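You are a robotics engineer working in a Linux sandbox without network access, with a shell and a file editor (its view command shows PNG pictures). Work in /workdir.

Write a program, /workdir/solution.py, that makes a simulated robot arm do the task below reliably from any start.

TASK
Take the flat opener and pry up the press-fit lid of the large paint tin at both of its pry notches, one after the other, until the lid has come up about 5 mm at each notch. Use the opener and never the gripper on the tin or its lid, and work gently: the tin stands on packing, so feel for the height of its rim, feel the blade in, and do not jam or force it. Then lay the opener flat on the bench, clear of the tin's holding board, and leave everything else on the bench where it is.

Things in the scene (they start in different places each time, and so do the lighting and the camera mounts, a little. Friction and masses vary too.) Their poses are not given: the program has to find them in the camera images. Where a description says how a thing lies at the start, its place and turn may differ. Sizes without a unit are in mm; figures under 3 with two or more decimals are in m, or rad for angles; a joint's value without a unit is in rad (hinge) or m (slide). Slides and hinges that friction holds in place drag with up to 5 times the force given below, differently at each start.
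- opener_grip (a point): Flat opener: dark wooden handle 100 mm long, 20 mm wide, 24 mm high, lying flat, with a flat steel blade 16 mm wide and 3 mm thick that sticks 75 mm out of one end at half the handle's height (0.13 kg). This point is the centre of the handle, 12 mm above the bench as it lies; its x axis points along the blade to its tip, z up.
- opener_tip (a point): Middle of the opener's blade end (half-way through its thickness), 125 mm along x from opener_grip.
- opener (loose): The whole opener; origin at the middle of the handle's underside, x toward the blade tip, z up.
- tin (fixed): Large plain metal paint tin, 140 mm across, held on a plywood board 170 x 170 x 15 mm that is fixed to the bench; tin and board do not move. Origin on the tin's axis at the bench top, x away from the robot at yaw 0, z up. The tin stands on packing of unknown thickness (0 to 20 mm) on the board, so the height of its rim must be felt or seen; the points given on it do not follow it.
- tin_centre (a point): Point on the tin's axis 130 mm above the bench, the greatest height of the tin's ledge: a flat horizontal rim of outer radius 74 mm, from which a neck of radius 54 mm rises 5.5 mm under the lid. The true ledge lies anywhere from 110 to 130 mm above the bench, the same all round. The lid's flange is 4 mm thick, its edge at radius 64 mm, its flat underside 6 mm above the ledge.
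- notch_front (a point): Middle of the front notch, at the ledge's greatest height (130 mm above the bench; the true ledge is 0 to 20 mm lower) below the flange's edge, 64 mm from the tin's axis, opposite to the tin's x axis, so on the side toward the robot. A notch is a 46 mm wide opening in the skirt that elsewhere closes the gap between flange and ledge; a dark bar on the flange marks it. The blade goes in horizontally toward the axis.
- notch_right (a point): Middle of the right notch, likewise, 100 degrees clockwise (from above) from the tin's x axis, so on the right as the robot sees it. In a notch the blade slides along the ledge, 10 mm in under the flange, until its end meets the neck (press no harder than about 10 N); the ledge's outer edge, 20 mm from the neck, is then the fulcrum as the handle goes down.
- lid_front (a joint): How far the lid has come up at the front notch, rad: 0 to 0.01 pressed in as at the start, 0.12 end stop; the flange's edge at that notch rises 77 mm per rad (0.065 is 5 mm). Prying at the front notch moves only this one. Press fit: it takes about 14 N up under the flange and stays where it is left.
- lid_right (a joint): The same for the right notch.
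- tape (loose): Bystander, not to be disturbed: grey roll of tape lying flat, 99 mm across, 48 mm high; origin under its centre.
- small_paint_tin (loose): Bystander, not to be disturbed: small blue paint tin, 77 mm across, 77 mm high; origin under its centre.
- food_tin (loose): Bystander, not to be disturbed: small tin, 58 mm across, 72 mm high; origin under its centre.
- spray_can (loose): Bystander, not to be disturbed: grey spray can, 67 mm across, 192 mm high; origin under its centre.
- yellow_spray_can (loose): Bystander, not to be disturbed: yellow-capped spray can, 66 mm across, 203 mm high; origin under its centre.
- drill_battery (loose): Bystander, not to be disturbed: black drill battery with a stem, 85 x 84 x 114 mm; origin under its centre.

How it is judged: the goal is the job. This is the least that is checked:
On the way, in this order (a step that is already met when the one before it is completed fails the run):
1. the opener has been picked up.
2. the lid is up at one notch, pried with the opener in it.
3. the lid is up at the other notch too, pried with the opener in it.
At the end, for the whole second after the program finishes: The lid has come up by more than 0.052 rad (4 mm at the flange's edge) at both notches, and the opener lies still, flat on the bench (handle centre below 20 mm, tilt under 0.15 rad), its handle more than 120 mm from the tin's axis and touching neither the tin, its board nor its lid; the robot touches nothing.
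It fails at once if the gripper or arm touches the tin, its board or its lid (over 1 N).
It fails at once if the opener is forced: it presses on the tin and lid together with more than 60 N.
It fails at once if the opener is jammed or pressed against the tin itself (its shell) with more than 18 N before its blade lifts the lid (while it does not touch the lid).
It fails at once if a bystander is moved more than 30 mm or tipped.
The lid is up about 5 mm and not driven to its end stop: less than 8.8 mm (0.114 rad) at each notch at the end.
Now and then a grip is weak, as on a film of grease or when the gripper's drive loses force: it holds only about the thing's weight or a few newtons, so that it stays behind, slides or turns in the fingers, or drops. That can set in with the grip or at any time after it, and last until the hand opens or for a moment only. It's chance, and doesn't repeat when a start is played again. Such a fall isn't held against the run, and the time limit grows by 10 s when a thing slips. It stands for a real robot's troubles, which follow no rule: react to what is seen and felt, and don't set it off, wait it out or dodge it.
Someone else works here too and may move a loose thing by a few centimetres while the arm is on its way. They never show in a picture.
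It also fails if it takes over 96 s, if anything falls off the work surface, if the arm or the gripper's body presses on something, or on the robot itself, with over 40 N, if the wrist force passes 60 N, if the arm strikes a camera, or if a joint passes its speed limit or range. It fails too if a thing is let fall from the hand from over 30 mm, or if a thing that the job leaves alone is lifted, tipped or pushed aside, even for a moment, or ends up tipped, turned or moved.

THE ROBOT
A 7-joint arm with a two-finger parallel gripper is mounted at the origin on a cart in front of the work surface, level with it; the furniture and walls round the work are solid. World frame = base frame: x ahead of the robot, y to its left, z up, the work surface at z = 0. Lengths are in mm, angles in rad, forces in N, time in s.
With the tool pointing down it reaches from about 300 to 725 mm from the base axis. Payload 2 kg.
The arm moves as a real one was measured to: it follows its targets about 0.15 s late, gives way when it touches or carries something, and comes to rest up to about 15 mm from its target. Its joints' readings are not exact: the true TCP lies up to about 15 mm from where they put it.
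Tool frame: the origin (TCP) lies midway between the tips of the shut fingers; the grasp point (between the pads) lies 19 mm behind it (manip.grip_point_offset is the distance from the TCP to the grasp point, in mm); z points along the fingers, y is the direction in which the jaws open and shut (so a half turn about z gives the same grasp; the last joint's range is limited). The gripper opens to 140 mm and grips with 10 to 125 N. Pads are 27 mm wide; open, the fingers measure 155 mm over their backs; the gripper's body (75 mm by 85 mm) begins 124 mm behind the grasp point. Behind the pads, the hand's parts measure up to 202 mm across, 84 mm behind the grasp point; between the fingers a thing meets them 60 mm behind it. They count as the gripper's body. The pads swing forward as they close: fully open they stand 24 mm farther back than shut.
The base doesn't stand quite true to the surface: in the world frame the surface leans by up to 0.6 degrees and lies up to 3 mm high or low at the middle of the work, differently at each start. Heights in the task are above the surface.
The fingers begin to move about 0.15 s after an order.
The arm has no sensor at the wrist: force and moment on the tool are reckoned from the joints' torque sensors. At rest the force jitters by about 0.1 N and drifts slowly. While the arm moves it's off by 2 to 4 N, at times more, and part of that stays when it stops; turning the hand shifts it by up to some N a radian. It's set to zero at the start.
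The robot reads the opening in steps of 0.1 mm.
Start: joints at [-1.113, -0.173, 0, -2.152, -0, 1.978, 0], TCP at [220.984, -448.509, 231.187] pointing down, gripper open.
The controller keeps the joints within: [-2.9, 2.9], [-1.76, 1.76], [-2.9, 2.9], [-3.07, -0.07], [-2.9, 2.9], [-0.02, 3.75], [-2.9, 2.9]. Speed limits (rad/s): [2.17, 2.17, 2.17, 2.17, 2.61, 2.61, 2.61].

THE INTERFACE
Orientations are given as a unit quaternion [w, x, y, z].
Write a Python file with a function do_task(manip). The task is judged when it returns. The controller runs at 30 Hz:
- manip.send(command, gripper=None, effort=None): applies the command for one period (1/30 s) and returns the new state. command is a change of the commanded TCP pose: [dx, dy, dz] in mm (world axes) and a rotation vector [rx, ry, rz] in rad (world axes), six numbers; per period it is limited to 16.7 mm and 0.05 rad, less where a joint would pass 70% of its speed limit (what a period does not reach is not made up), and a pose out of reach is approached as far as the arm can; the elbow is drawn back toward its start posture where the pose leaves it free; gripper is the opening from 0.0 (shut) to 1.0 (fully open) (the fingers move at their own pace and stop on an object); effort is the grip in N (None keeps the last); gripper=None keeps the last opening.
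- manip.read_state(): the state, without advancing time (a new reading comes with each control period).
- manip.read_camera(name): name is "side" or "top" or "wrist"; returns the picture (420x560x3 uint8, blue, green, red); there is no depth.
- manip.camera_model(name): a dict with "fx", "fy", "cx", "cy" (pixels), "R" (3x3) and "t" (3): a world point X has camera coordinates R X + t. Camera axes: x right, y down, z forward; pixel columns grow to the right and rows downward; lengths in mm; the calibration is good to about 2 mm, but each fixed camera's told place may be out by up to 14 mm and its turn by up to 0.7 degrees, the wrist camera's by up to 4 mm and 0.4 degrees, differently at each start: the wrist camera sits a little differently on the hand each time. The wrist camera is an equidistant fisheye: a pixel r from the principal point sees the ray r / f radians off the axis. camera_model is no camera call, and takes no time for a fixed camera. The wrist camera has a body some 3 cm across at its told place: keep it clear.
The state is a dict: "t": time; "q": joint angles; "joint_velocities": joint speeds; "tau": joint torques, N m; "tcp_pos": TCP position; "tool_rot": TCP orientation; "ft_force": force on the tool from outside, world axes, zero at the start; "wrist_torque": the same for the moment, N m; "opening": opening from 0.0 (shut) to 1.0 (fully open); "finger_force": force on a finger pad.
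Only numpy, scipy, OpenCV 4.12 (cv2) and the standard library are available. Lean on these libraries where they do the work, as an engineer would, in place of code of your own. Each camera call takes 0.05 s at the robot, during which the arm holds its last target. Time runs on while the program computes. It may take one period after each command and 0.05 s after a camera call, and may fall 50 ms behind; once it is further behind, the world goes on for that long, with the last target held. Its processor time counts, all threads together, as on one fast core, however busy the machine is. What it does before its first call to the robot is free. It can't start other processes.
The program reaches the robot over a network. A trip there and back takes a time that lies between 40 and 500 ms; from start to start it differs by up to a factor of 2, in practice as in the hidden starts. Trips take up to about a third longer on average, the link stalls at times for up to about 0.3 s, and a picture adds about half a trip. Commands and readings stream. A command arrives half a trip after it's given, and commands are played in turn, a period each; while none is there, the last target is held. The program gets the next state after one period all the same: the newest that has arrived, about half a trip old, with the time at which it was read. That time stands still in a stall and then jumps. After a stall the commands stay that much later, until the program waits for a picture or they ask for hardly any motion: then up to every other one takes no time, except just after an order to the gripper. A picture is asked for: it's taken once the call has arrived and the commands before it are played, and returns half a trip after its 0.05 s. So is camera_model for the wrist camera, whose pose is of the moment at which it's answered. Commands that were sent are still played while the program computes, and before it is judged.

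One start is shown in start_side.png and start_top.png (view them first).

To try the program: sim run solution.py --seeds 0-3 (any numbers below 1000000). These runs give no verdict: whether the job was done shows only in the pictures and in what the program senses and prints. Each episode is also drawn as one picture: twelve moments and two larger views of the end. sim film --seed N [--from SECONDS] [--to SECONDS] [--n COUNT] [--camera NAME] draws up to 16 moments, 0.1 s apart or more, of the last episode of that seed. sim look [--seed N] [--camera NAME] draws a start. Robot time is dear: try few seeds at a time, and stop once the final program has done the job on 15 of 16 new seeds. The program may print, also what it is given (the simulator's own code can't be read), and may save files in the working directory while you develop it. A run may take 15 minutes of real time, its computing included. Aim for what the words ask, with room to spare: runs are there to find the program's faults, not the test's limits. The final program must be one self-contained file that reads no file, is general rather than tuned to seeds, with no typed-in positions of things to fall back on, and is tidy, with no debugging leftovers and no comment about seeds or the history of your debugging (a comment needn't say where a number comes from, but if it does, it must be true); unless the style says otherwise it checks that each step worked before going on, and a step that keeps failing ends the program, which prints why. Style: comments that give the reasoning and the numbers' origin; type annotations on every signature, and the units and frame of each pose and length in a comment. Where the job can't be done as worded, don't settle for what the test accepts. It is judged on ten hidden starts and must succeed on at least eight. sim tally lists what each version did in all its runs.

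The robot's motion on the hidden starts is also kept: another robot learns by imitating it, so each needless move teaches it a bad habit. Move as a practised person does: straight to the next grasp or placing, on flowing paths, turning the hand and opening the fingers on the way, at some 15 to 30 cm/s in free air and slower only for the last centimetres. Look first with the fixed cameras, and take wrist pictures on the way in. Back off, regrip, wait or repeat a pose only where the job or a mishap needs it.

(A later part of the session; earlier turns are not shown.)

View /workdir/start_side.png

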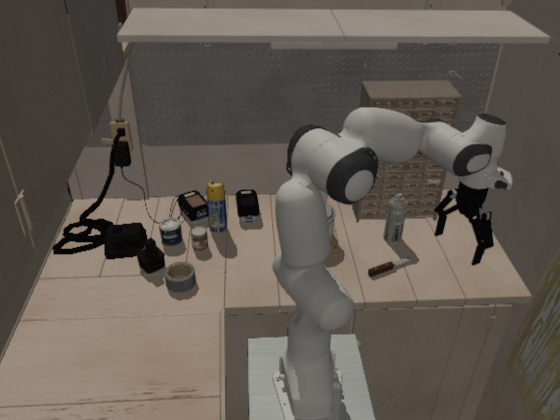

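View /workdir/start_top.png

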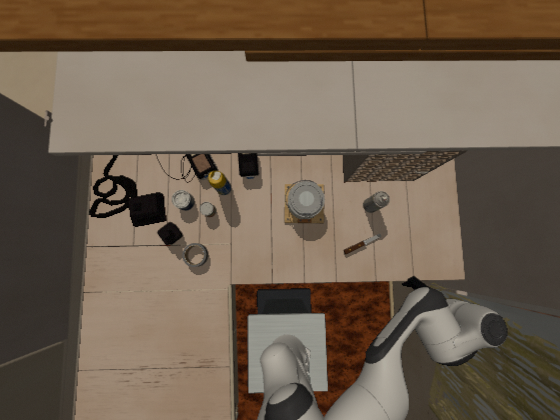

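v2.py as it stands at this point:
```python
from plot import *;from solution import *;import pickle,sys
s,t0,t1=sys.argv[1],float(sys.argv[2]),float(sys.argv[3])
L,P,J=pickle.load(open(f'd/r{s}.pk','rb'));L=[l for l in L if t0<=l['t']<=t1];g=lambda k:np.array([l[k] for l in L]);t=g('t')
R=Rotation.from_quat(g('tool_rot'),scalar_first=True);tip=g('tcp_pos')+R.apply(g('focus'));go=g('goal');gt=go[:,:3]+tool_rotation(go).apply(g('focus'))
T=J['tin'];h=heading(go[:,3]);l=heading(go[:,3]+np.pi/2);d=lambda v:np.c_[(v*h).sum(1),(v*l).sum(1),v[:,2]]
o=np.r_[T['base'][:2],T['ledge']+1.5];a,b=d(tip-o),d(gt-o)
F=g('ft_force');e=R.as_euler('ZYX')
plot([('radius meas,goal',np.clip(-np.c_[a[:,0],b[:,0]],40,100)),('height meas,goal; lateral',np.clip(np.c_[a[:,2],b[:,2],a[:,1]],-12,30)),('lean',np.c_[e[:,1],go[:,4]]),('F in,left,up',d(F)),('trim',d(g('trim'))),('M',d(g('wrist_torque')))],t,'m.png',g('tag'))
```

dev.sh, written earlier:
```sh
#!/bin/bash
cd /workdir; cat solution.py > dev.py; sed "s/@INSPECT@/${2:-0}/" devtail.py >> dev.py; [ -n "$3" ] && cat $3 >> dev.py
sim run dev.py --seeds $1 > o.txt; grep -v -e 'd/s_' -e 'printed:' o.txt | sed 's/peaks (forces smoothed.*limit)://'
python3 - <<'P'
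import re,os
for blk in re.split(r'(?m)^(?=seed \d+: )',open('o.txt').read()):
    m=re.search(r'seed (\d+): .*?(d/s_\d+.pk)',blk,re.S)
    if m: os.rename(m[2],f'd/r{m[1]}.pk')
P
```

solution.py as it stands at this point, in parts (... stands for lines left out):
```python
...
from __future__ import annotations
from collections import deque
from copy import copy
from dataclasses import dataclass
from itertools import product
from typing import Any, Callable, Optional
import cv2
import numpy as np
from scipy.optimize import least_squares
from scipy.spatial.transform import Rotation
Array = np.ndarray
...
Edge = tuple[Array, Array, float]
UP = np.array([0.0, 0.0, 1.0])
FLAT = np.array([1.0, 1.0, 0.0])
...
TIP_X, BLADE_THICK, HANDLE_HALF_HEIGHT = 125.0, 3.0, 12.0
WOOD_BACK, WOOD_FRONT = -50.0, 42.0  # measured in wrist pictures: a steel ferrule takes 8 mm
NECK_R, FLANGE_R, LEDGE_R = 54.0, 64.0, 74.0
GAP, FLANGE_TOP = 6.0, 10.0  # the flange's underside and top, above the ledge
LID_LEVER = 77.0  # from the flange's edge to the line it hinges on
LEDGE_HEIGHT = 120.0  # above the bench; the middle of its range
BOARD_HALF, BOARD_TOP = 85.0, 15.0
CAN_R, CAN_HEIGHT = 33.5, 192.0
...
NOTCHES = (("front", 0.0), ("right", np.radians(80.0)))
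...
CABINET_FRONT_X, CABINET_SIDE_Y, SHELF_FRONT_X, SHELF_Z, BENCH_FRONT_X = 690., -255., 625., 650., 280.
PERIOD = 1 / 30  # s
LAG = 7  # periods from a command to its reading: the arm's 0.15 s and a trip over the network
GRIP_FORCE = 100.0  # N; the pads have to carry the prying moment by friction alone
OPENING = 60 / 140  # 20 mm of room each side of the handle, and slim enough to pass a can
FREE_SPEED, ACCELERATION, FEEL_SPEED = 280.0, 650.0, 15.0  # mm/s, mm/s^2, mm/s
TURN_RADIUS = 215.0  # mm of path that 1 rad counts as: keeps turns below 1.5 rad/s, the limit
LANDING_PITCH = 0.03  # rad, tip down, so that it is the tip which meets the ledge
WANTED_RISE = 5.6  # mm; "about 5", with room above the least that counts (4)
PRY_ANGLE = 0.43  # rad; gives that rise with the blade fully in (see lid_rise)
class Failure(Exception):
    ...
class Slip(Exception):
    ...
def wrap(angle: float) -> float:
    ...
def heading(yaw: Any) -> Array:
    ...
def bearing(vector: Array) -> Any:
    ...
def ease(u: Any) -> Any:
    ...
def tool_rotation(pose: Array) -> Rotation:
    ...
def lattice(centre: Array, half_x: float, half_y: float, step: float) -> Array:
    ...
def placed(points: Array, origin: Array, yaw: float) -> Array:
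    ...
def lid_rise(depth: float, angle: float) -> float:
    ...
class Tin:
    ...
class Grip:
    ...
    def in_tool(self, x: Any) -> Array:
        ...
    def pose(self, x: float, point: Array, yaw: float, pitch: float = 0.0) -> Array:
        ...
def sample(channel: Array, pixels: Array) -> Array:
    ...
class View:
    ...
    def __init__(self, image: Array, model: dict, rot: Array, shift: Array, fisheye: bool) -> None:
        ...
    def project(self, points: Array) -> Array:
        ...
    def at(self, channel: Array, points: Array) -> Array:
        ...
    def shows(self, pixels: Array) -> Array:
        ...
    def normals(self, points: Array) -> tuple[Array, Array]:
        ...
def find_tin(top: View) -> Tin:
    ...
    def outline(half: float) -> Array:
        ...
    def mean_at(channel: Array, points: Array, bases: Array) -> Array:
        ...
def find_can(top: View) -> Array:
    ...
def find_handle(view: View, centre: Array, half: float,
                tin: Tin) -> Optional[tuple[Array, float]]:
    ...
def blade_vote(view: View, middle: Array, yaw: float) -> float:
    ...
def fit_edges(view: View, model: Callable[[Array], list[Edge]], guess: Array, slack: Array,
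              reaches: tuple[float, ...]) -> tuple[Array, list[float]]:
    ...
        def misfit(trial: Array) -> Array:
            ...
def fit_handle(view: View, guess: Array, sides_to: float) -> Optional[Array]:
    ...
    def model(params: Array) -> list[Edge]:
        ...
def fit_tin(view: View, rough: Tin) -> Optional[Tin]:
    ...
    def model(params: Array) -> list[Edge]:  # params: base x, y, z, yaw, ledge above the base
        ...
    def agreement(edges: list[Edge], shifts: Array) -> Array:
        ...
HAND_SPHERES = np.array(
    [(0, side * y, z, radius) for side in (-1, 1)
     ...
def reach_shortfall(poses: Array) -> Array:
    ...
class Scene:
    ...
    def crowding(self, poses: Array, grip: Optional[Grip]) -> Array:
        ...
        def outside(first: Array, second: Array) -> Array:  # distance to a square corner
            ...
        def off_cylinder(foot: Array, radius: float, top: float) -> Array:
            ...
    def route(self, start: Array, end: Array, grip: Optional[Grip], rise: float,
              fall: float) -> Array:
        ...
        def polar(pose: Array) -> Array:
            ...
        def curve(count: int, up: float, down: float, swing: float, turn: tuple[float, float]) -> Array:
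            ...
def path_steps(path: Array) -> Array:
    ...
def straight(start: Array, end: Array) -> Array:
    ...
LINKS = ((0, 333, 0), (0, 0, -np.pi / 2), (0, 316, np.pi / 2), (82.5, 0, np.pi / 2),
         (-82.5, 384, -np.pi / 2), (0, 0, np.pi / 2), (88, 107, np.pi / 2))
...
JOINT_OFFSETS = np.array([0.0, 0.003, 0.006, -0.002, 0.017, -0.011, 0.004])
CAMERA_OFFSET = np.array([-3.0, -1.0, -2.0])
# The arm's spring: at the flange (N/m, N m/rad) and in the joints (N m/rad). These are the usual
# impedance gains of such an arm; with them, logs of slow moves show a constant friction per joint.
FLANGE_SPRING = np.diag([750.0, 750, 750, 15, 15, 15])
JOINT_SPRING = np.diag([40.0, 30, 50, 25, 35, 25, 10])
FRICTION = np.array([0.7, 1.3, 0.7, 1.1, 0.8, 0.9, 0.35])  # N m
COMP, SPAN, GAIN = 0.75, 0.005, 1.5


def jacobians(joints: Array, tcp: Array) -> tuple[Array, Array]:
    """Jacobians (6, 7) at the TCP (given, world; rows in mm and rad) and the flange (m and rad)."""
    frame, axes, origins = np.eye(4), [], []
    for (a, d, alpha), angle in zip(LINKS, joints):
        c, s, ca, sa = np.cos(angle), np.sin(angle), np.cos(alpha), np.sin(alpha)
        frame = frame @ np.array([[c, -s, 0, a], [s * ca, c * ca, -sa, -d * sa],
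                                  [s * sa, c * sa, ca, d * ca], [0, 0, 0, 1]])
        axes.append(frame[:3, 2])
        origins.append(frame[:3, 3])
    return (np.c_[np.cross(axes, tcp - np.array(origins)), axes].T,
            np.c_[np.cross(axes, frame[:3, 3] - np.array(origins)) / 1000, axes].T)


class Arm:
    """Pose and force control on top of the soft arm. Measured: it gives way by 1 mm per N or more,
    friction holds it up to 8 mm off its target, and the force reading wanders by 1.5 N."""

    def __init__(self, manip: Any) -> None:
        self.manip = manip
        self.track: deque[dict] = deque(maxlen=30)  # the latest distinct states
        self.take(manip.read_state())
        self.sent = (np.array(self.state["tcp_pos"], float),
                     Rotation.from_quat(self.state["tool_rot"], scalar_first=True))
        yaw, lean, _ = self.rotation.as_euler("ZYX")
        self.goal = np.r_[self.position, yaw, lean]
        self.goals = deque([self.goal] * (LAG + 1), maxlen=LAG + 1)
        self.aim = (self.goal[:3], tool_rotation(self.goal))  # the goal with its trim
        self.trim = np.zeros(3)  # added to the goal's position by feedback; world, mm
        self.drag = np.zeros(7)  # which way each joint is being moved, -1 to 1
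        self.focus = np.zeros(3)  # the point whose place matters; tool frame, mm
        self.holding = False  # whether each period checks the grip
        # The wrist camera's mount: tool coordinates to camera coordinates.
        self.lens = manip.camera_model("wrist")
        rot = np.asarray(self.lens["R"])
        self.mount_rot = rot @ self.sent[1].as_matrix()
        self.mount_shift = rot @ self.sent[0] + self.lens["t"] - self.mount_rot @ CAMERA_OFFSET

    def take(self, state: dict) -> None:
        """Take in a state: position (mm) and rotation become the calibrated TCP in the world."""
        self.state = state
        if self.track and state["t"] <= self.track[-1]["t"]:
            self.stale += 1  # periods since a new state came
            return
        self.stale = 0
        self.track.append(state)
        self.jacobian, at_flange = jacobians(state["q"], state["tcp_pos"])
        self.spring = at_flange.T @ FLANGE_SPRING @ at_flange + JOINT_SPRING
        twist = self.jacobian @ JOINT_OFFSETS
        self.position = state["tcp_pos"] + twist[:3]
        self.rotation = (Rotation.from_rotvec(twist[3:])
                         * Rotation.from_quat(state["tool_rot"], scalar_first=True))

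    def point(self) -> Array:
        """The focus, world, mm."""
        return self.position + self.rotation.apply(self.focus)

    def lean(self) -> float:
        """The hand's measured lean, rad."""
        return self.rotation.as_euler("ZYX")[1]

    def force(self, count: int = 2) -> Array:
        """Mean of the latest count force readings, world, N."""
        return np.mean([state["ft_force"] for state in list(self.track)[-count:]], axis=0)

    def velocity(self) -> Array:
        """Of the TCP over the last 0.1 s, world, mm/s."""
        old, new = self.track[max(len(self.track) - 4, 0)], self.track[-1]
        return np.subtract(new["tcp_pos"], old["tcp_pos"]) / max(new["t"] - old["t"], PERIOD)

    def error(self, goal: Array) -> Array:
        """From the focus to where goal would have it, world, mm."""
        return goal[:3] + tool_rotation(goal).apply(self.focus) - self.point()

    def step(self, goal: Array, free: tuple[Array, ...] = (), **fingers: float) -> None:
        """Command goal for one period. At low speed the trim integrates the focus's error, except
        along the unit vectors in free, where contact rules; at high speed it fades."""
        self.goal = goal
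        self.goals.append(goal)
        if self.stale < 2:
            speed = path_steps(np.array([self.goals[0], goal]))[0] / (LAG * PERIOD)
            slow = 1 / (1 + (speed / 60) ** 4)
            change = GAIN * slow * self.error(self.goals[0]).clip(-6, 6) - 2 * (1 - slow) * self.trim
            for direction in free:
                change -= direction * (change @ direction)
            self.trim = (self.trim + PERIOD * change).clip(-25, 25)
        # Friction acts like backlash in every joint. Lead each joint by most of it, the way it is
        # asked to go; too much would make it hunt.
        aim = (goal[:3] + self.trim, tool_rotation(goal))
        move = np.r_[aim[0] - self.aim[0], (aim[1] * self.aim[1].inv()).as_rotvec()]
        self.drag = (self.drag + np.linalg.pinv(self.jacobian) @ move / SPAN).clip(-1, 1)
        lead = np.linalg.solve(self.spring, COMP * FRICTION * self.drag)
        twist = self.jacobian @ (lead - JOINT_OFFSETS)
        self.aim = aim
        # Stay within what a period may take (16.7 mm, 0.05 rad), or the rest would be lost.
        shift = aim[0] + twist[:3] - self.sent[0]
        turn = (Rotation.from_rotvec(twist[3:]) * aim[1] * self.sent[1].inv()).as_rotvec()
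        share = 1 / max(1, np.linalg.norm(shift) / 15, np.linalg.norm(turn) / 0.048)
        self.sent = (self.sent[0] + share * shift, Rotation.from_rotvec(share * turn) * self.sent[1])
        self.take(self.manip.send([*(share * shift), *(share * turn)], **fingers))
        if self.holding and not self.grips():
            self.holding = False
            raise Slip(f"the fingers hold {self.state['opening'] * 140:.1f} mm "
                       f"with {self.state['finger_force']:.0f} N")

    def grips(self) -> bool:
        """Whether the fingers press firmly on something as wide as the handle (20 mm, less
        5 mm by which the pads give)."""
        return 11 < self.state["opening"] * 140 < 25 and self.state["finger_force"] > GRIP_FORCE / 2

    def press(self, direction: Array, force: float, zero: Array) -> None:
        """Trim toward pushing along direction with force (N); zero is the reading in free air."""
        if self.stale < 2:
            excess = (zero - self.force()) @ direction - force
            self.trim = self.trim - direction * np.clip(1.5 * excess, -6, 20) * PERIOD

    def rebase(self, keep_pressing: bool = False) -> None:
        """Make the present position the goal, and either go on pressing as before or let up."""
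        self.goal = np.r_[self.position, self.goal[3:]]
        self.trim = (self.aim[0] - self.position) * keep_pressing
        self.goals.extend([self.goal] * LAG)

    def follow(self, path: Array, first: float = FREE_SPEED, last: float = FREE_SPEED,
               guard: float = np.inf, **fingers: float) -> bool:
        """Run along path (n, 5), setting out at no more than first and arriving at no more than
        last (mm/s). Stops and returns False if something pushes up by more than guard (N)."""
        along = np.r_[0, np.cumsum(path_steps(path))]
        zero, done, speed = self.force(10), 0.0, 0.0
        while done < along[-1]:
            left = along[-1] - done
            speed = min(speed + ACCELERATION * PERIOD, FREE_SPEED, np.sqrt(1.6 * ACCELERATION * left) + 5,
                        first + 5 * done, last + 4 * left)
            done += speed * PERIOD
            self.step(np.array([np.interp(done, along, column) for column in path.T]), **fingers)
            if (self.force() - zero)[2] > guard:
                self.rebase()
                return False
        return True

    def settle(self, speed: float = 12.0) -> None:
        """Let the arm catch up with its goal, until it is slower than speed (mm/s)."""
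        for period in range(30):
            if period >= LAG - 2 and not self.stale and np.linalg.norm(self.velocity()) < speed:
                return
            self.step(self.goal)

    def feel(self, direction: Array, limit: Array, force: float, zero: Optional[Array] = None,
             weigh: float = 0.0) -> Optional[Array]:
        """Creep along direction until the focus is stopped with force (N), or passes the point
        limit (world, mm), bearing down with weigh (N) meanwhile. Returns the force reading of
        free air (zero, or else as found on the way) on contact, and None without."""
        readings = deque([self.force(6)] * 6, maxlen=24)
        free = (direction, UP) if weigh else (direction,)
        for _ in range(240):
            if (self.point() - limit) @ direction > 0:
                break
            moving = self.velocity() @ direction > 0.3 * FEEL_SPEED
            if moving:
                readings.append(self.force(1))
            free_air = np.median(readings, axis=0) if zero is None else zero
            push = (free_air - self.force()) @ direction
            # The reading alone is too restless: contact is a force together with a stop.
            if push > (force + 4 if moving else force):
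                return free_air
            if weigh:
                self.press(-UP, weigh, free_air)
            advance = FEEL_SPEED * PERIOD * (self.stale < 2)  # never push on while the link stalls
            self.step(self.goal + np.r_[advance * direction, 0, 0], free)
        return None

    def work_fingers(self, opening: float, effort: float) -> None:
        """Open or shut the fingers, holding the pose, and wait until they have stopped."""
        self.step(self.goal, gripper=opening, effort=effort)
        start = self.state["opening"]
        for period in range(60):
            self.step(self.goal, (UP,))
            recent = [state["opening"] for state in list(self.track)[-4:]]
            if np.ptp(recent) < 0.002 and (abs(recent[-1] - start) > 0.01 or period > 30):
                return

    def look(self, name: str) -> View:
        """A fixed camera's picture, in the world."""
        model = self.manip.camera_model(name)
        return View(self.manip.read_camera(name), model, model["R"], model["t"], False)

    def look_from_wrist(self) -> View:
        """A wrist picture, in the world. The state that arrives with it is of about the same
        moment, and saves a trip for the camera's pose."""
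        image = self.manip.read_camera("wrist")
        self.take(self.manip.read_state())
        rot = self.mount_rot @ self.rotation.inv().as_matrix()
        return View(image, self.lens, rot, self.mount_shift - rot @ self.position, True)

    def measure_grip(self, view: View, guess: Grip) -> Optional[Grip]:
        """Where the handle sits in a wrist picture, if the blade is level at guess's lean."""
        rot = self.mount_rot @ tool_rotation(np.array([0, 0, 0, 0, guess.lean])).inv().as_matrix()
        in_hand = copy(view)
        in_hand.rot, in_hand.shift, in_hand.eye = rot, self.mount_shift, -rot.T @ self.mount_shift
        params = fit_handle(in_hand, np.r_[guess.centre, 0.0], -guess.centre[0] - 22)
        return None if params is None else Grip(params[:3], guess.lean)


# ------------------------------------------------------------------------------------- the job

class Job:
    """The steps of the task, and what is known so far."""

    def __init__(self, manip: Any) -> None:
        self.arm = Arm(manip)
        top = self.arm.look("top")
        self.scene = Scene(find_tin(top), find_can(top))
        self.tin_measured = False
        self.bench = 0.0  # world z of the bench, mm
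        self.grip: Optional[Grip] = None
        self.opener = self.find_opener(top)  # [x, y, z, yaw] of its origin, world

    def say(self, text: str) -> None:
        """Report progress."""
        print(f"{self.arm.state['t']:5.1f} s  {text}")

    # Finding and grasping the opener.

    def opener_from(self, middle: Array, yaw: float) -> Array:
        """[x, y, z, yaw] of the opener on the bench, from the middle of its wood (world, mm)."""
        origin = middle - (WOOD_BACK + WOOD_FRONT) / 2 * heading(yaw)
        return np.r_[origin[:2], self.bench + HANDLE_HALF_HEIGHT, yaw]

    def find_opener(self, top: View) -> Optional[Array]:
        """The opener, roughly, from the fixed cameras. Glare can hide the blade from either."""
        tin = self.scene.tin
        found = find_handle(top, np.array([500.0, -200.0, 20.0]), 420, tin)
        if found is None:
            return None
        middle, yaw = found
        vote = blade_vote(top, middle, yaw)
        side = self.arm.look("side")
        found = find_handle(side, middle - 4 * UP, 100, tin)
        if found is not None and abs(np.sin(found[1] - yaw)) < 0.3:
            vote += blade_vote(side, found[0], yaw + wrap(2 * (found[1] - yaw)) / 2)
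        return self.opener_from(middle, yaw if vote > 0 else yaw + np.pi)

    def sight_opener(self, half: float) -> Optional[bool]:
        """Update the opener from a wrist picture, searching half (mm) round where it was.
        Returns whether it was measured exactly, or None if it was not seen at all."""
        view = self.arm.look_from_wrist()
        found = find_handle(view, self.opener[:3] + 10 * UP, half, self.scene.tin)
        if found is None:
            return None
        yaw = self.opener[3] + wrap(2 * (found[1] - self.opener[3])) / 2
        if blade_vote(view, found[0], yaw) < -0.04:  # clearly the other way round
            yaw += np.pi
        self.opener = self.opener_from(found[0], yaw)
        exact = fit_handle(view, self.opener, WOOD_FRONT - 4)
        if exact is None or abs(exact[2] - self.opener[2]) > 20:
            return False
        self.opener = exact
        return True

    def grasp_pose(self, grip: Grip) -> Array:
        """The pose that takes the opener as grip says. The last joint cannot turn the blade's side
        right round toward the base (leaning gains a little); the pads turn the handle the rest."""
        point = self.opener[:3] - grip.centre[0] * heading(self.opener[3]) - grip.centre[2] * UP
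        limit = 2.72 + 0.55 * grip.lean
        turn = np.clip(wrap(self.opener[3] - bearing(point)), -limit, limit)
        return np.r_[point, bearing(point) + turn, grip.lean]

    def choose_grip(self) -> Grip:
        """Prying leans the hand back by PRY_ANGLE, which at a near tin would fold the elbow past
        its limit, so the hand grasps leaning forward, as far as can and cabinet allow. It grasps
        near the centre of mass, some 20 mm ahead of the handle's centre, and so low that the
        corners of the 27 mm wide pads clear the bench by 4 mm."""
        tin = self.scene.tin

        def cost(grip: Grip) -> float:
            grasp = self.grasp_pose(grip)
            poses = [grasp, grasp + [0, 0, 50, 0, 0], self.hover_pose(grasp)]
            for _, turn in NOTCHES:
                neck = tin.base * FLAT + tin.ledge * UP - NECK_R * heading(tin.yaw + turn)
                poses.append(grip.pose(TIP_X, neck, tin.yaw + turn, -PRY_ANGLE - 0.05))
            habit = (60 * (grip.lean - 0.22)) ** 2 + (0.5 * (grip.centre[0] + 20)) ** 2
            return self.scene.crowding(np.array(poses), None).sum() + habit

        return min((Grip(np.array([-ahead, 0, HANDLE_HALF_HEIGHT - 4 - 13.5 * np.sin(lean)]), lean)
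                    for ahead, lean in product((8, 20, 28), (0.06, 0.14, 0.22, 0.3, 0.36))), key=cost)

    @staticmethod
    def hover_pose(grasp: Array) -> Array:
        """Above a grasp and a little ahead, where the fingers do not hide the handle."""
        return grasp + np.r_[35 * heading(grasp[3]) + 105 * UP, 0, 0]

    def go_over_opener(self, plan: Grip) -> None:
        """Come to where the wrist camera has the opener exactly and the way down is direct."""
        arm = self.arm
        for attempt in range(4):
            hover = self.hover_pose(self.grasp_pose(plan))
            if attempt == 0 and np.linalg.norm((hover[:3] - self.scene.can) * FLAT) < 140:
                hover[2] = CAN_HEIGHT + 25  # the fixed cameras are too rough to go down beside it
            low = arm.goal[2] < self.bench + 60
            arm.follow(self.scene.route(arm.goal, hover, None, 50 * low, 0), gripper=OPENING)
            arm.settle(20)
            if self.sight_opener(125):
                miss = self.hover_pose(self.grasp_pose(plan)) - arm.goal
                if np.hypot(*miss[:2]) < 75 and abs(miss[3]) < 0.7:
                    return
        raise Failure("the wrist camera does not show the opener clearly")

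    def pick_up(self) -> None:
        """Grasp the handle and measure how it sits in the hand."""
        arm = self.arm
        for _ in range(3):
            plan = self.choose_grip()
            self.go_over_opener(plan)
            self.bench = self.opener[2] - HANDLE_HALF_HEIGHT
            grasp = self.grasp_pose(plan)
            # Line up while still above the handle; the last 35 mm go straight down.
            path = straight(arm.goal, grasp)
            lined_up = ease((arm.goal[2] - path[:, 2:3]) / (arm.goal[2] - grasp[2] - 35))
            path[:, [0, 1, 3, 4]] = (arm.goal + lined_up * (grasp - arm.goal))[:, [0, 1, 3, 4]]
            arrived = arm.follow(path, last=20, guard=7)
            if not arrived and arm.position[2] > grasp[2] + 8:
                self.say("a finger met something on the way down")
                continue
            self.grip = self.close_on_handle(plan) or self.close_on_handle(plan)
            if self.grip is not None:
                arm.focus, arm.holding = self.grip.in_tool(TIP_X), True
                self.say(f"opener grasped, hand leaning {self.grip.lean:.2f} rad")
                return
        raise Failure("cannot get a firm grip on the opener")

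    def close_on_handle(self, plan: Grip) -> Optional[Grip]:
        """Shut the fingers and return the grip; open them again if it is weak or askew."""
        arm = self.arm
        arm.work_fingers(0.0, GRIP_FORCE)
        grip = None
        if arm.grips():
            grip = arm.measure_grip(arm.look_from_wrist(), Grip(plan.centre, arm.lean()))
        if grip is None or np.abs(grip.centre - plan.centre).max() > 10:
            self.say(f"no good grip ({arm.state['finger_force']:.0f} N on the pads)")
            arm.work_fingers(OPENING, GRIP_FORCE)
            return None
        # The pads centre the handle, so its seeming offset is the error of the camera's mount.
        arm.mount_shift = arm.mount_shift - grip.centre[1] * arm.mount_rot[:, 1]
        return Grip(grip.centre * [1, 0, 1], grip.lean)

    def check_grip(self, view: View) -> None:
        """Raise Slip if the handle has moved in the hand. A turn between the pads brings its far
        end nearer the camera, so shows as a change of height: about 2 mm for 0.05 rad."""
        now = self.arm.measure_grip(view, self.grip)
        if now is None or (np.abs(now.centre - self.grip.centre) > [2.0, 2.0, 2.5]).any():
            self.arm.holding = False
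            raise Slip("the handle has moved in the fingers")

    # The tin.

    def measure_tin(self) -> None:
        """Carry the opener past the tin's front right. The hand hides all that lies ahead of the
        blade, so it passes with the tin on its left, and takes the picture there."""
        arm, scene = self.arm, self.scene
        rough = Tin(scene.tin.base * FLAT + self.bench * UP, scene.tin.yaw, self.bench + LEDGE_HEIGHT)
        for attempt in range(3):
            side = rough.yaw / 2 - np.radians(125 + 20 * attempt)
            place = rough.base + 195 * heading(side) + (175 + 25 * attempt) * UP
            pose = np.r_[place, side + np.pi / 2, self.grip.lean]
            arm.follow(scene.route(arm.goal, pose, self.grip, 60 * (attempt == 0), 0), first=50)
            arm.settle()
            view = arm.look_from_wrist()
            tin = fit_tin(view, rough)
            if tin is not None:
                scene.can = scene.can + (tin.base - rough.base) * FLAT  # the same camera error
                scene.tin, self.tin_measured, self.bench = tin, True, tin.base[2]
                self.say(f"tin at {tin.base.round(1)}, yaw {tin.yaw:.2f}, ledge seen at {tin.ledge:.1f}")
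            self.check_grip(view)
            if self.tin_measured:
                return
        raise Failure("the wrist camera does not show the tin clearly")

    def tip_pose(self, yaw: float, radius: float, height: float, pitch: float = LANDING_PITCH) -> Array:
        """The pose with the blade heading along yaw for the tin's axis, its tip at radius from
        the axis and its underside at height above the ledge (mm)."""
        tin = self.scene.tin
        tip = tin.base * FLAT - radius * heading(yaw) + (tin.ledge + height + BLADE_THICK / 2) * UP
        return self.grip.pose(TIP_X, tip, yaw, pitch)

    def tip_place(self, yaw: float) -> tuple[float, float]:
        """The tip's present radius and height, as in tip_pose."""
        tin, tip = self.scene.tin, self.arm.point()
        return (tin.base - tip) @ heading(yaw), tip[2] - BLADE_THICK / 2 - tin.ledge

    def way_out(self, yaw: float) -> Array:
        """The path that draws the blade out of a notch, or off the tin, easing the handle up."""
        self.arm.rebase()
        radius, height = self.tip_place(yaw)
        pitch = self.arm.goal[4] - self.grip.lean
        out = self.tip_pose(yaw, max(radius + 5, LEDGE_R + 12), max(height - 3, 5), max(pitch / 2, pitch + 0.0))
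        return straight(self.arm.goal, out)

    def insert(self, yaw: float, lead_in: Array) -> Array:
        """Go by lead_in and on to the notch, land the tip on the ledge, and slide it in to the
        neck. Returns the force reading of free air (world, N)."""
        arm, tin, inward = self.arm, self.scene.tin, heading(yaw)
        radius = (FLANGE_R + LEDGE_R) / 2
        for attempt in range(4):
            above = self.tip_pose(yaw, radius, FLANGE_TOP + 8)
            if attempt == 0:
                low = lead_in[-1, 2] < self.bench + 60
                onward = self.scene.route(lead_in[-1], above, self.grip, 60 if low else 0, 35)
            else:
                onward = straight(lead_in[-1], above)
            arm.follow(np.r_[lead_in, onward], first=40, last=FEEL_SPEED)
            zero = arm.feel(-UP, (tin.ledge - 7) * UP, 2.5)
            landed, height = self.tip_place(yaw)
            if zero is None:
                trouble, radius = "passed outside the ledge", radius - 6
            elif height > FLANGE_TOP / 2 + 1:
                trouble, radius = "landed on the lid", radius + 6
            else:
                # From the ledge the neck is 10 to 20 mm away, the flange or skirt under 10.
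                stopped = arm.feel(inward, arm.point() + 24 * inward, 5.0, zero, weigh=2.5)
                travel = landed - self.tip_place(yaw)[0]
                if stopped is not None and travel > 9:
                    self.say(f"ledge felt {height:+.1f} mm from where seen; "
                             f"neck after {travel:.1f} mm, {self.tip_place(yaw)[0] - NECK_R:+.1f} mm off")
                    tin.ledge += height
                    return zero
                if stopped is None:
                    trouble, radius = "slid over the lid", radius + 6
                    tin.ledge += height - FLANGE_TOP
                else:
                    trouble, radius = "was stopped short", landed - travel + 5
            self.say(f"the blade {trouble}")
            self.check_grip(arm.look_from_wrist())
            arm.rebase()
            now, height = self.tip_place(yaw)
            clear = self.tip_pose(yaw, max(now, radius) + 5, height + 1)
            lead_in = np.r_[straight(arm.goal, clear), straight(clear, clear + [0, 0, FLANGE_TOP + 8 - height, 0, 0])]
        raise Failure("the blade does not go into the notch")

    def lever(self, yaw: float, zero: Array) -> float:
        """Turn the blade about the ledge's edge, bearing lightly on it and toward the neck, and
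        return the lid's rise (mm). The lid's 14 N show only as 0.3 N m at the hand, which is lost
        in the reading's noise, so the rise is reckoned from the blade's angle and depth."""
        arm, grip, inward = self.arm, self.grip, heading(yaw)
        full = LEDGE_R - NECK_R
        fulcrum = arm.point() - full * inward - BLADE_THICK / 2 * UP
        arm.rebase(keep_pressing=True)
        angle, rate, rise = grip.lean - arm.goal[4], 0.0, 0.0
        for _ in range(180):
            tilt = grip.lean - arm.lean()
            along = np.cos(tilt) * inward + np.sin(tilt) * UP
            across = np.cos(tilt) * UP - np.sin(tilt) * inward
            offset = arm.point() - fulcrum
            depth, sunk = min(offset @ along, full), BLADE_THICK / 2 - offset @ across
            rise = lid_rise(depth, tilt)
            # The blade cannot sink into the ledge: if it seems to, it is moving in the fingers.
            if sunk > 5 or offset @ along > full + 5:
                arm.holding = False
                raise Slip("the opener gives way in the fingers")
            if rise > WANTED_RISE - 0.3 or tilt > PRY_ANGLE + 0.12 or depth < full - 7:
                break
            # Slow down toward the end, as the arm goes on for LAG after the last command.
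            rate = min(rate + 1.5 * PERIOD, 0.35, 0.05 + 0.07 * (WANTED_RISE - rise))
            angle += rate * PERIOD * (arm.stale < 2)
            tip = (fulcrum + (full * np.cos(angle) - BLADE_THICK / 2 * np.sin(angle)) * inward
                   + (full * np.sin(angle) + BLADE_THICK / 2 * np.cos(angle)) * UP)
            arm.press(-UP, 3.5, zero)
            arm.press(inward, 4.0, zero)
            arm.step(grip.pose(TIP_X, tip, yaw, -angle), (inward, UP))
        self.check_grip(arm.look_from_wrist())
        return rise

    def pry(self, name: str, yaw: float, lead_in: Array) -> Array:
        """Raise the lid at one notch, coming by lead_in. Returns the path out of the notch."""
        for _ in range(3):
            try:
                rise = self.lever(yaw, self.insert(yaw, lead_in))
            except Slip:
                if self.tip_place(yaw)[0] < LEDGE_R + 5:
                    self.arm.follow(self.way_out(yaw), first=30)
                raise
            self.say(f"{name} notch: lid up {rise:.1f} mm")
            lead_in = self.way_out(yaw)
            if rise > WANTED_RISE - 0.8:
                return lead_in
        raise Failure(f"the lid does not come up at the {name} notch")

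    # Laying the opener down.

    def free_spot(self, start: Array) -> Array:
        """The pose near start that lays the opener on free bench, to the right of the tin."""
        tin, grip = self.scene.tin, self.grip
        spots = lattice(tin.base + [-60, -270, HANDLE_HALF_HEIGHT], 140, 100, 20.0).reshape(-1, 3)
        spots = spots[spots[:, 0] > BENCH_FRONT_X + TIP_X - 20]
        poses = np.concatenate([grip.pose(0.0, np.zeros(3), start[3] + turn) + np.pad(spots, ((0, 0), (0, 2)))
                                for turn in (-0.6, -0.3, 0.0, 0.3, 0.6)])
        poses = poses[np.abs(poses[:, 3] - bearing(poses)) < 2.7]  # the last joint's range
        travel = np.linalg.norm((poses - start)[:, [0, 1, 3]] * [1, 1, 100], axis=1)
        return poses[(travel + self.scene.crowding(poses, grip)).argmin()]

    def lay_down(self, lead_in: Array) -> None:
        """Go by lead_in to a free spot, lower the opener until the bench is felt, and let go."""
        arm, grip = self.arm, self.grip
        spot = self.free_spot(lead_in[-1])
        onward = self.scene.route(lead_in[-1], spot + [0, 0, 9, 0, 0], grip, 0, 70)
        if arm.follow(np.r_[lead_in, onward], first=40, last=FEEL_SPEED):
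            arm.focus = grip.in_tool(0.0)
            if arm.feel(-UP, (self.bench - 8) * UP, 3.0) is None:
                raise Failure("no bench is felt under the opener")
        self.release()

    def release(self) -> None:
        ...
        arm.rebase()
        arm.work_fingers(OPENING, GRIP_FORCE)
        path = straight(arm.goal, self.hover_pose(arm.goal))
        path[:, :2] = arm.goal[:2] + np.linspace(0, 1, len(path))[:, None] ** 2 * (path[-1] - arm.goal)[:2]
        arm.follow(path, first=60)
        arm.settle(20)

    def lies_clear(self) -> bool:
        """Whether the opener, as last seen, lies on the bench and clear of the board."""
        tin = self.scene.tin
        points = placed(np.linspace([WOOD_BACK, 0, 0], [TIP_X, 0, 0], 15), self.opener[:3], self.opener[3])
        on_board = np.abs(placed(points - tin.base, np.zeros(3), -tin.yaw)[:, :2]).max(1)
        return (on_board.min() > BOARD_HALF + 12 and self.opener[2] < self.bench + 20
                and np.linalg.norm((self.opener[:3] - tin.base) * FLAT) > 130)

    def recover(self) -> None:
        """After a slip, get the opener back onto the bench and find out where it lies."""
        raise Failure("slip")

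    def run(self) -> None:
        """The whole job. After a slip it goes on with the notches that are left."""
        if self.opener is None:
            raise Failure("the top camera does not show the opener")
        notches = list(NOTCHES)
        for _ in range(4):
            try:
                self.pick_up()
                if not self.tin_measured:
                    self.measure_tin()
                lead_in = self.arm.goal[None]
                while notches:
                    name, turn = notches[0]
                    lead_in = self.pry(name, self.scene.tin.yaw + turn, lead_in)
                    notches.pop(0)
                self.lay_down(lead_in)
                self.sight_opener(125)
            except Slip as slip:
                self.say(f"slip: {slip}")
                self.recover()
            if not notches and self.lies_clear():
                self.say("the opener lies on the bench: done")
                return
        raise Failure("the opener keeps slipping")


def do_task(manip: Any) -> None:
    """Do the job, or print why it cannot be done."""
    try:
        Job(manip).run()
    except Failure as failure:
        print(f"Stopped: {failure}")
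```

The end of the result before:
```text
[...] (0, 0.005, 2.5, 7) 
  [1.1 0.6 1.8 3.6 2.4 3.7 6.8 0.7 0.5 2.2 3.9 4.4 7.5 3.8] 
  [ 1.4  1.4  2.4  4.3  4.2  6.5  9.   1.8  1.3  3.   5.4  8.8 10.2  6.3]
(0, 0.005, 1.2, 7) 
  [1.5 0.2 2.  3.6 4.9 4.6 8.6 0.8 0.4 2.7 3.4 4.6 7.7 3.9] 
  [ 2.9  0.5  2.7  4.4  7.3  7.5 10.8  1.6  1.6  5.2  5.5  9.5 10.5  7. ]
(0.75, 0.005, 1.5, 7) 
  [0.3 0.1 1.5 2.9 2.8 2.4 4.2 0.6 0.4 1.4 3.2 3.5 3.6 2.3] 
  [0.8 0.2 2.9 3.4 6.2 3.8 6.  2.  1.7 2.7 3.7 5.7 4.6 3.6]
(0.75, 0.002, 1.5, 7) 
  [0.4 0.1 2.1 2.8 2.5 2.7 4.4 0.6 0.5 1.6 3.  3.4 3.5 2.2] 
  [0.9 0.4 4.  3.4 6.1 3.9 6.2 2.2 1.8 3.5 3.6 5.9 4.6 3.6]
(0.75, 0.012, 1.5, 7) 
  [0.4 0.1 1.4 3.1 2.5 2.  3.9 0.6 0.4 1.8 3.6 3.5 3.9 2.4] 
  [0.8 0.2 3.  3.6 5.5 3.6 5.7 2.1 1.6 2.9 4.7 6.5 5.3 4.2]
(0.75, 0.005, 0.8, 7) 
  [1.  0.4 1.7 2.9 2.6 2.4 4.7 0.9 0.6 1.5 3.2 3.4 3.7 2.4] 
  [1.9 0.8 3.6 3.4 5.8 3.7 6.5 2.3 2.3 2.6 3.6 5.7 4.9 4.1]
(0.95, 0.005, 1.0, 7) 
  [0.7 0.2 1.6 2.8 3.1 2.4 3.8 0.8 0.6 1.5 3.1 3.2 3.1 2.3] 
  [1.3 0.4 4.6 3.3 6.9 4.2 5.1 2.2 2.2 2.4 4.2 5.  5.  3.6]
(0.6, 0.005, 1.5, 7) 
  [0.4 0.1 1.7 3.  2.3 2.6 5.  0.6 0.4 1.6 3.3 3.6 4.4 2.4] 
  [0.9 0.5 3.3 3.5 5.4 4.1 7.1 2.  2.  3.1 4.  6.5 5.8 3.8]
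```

```bash
cd /workdir; python3 - <<'E'
s=open('solution.py').read()
def rep(a,b):
    global s
    assert a in s,a
    s=s.replace(a,b)
def between(a,b,new):
    global s
    i=s.index(a);j=s.index(b,i);s=s[:i]+new+s[j:]
rep("COMP, SPAN, GAIN = 0.75, 0.005, 1.5\n","")
rep("GAIN * slow","1.5 * slow");rep("move / SPAN","move / 0.007");rep("COMP * FRICTION","0.75 * FRICTION")
rep("""            self.step(self.goal, (UP,))
""","""            self.step(self.goal)
""")
rep("self.holding = False  # whether each period checks the grip","self.least_grip: Optional[float] = None  # N; if set, each period checks the grip")
rep("""        if self.holding and not self.grips():
            self.holding = False
""","""        if self.least_grip is not None and not self.grips(self.least_grip):
            self.least_grip = None
""")
between("    def grips(","    def press(",'''    def grips(self, force: float) -> bool:
        """Whether the fingers press with at least force (N) on something as wide as the handle
        (20 mm, less up to 5 mm by which the pads give)."""
        return 11 < self.state["opening"] * 140 < 26 and self.state["finger_force"] >= force

''')
rep("arm.focus, arm.holding = self.grip.in_tool(TIP_X), True","arm.focus, arm.least_grip = self.grip.in_tool(TIP_X), GRIP_FORCE / 2")
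rep("if arm.grips():","if arm.grips(GRIP_FORCE / 2):")
rep("            self.arm.holding = False\n","")
between("    def way_out(","    # Laying the opener down.",'''    def way_out(self, yaw: float) -> Array:
        """Let up, and return the path that draws the tip straight back to beyond the ledge. A blade
        that bears on the ledge rises 2 mm; one tilted up under the flange sinks and half levels."""
        self.arm.rebase()
        radius, height = self.tip_place(yaw)
        pitch = self.arm.goal[4] - self.grip.lean
        out = self.tip_pose(yaw, max(radius + 8, LEDGE_R + 18), height + 2 + 10 * pitch, pitch / 2)
        return straight(self.arm.goal, out)

    def insert(self, yaw: float, lead_in: Array) -> Array:
        """Go by lead_in and on to the notch, land the tip on the ledge, and slide it in to the
        neck. Returns the force reading of free air (world, N)."""
        arm, tin, inward = self.arm, self.scene.tin, heading(yaw)
        radius = (FLANGE_R + LEDGE_R) / 2
        for _ in range(4):
            above = self.tip_pose(yaw, radius, FLANGE_TOP + 6)
            rise = 60 if lead_in[-1, 2] < self.bench + 60 else 0  # off the bench
            onward = self.scene.route(lead_in[-1], above, self.grip, rise, 35)
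            arm.follow(np.r_[lead_in, onward], first=30, last=FEEL_SPEED)
            zero = arm.feel(-UP, (tin.ledge - 6) * UP, 2.5)
            landed, height = self.tip_place(yaw)
            if zero is None:
                trouble, radius = "passed outside the ledge", landed - 6
            else:
                # From the ledge the neck is 10 to 20 mm away, the flange or the skirt under 10.
                stopped = arm.feel(inward, arm.point() + 23 * inward, 4.0, zero, weigh=2.5)
                travel = landed - self.tip_place(yaw)[0]
                if stopped is None:
                    trouble, radius = "slid over the lid", landed + 6
                elif travel < 9:
                    trouble, radius = "was stopped short", landed - travel + 5
                else:
                    self.say(f"ledge felt {height:+.1f} mm and neck {landed - travel - NECK_R:+.1f} mm "
                             f"from where they were expected, after a slide of {travel:.1f} mm")
                    tin.ledge += height
                    return zero
            self.say(f"the blade {trouble}")
            self.check_grip(arm.look_from_wrist())
            lead_in = self.way_out(yaw)
        raise Failure("the blade does not go into the notch")

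    def lever(self, yaw: float, zero: Array) -> float:
        """Turn the blade about the ledge's edge, bearing lightly on it and toward the neck, and
        return the lid's rise (mm). The lid's 14 N show only as 0.3 N m at the hand, which is lost
        in the reading's noise, so the rise is reckoned from the blade's angle and depth."""
        arm, grip, inward = self.arm, self.grip, heading(yaw)
        full = LEDGE_R - NECK_R
        fulcrum = arm.point() - full * inward - BLADE_THICK / 2 * UP

        def blade_axes(tilt: float) -> Array:
            return np.array([np.cos(tilt) * inward + np.sin(tilt) * UP,
                             np.cos(tilt) * UP - np.sin(tilt) * inward])

        def blade_state() -> tuple[float, float]:
            """The blade's depth past the fulcrum (mm) and its tilt (rad)."""
            tilt = grip.lean - arm.lean()
            depth, above = blade_axes(tilt) @ (arm.point() - fulcrum)
            # The blade cannot sink into the tin: if it seems to, it is moving in the fingers.
            if above < BLADE_THICK / 2 - 5 or depth > full + 5:
                raise Slip("the opener gives way in the fingers")
            return min(depth, full), tilt

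        arm.rebase(keep_pressing=True)
        angle, rate = grip.lean - arm.goal[4], 0.0
        for _ in range(180):
            depth, tilt = blade_state()
            left = WANTED_RISE - lid_rise(depth, tilt)
            # The arm goes on for LAG after the last command, so slow down and stop a little early.
            if left < 0.5 or tilt > PRY_ANGLE + 0.12 or depth < full - 7:
                break
            rate = min(rate + 1.0 * PERIOD, 0.32, 0.04 + 0.06 * left)
            angle += rate * PERIOD * (arm.stale < 2)
            arm.press(-UP, 3.5, zero)
            arm.press(inward, 4.0, zero)
            tip = fulcrum + [full, BLADE_THICK / 2] @ blade_axes(angle)
            arm.step(grip.pose(TIP_X, tip, yaw, -angle), (inward, UP))
        self.check_grip(arm.look_from_wrist())
        return lid_rise(*blade_state())

    def pry(self, name: str, yaw: float, lead_in: Array) -> Array:
        """Raise the lid at one notch, coming by lead_in. Returns the path out of the notch."""
        for _ in range(3):
            rise = self.lever(yaw, self.insert(yaw, lead_in))
            self.say(f"{name} notch: lid up {rise:.1f} mm")
            lead_in = self.way_out(yaw)
            if rise > WANTED_RISE - 0.8:
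                return lead_in
        raise Failure(f"the lid does not come up at the {name} notch")

''')
between("    def lay_down(","    def lies_clear(",'''    def lay_down(self, lead_in: Array, askew: bool = False) -> None:
        """Go by lead_in to a free spot, lower the opener until the bench is felt, and let go.
        If it may sit askew in the fingers, one of its ends can touch early."""
        arm, grip = self.arm, self.grip
        spot = self.free_spot(lead_in[-1])
        onward = self.scene.route(lead_in[-1], spot + [0, 0, 8, 0, 0], grip, 0, 70)
        if askew:
            arm.follow(np.r_[lead_in, onward[onward[:, 2] > spot[2] + 40]], first=30)
            if not arm.follow(straight(arm.goal, onward[-1]), first=20, last=FEEL_SPEED, guard=4):
                arm.step(arm.goal, effort=10.0)  # the least: lets the bench turn it flat
        else:
            arm.follow(np.r_[lead_in, onward], first=30, last=FEEL_SPEED)
        arm.focus = grip.in_tool(0.0)
        if arm.feel(-UP, (self.bench - 8) * UP, 5.0 if askew else 2.5) is None:
            raise Failure("no bench is felt under the opener")
        arm.rebase()
        self.let_go()

    def let_go(self) -> None:
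        """Open the hand and come up to look down at the opener, which should lie below it."""
        arm = self.arm
        arm.focus, arm.least_grip = self.grip.in_tool(0.0), None
        self.opener = np.r_[arm.point()[:2], self.bench + HANDLE_HALF_HEIGHT, arm.goal[3]]
        arm.focus, self.grip = np.zeros(3), None
        arm.work_fingers(OPENING, GRIP_FORCE)
        low = arm.goal[2] < self.bench + 60
        up = arm.goal + [0, 0, 100 if low else 0, 0, 0]
        arm.follow(straight(arm.goal, up), first=60)
        arm.settle(20)

''')
between("    def recover(","def do_task(",'''    def recover(self) -> None:
        """After a slip, get the opener back onto the bench and the hand off it."""
        arm, tin = self.arm, self.scene.tin
        arm.least_grip = None
        radius, height = self.tip_place(arm.goal[3])
        at_tin = np.linalg.norm((arm.point() - tin.base) * FLAT) < LEDGE_R + 10 and height < FLANGE_TOP + 5
        if at_tin:
            arm.follow(self.way_out(arm.goal[3]), first=30)
        if arm.grips(0.0):
            arm.least_grip = 0.0
            try:
                return self.lay_down(arm.goal[None], askew=True)
            except Slip:
                self.say("the opener has dropped")
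        self.let_go()

    def look_for_opener(self) -> None:
        """Find the opener after letting go: below the hand, or else from the fixed cameras."""
        arm = self.arm
        if self.sight_opener(200) is not None:
            return
        for _ in range(2):
            opener = self.find_opener(arm.look("top"))
            if opener is not None:
                self.opener = opener
                return
            arm.follow(self.scene.route(arm.goal, self.start, None, 60, 0))  # out of their view
            arm.settle(20)
        raise Failure("the opener is nowhere to be seen")

    def run(self) -> None:
        """The whole job. After a slip it goes on with the notches that are left."""
        if self.opener is None:
            raise Failure("the top camera does not show the opener")
        notches = list(NOTCHES)
        for _ in range(4):
            try:
                self.pick_up()
                if not self.tin_measured:
                    self.measure_tin()
                lead_in = self.arm.goal[None]
                while notches:
                    name, turn = notches[0]
                    lead_in = self.pry(name, self.scene.tin.yaw + turn, lead_in)
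                    notches.pop(0)
                self.lay_down(lead_in)
            except Slip as slip:
                self.say(f"slip: {slip}")
                self.recover()
            self.look_for_opener()
            if not notches and self.lies_clear():
                self.say("the opener lies on the bench: done")
                return
        raise Failure("the opener keeps slipping")


''')
rep("        self.arm = Arm(manip)\n","        self.arm = Arm(manip)\n        self.start = self.arm.goal  # the pose in which the arm hides nothing from the cameras\n")
open('solution.py','w').write(s)
E
./dev.sh 8,14,29 1; python3 v2.py 8 9 27
```

View /workdir/m.png

```text
seed 8: ran (37.25 s, 0.28 s of it while the program computed)
   {'wrist_N': 10.38, 'joint_speed': 0.45}; upsets: ['opener was moved 16 mm at 2.8 s']
            grip [-0.38 -0.96 -1.1 ]
      5.4 s  opener grasped, hand leaning 0.21 rad
      5.5 s  slip: the fingers hold 18.9 mm with 20 N
            grip [-0.39 -0.06 -1.3 ]
     11.2 s  opener grasped, hand leaning 0.21 rad
     14.2 s  tin at [588.  103.3   0.6], yaw 0.33, ledge seen at 114.5
            grip [-0.11  0.11 -0.18]
     18.9 s  ledge felt +1.2 mm and neck +1.4 mm from where they were expected, after a slide of 12.2 mm
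            grip [-0.03  0.07  0.22]
     21.2 s  front notch: lid up 5.2 mm
     27.0 s  ledge felt +0.6 mm and neck +2.3 mm from where they were expected, after a slide of 13.0 mm
            grip [-0.11  0.09 -0.38]
     29.3 s  right notch: lid up 5.7 mm
     33.0 s  the opener lies on the bench: done
seed 14: ran (13.12 s, 0.08 s of it while the program computed)
   {'wrist_N': 8.17, 'joint_speed': 0.41}
            grip [ 0.18  1.07 -3.84]
      5.5 s  opener grasped, hand leaning 0.21 rad
      5.5 s  slip: the fingers hold 19.1 mm with 16 N
    Stopped: the wrist camera does not show the opener clearly
seed 29: ran (36.95 s, 0.49 s of it while the program computed)
   {'wrist_N': 14.38, 'joint_speed': 0.59}
            grip [ 2.52  1.22 -2.85]
      5.8 s  opener grasped, hand leaning 0.36 rad
     10.2 s  tin at [494.   46.5  -3.6], yaw -0.10, ledge seen at 113.5
            grip [-0.15  0.05 -0.04]
     14.5 s  ledge felt +2.3 mm and neck -1.4 mm from where they were expected, after a slide of 16.4 mm
            grip [-0.18  0.03 -0.72]
     16.7 s  front notch: lid up 5.4 mm
     22.2 s  ledge felt +1.1 mm and neck +0.0 mm from where they were expected, after a slide of 15.2 mm
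            grip [-0.18  0.25 -0.35]
     24.4 s  right notch: lid up 5.5 mm
            grip [ 0.25 -0.97 -0.48]
     30.2 s  opener grasped, hand leaning 0.35 rad
     33.0 s  the opener lies on the bench: done
seed 8 drawn, picture: /workdir/pics/film_32_8.png
seed 14 drawn, picture: /workdir/pics/film_32_14.png
seed 29 drawn, picture: /workdir/pics/film_32_29.png
3 run
```

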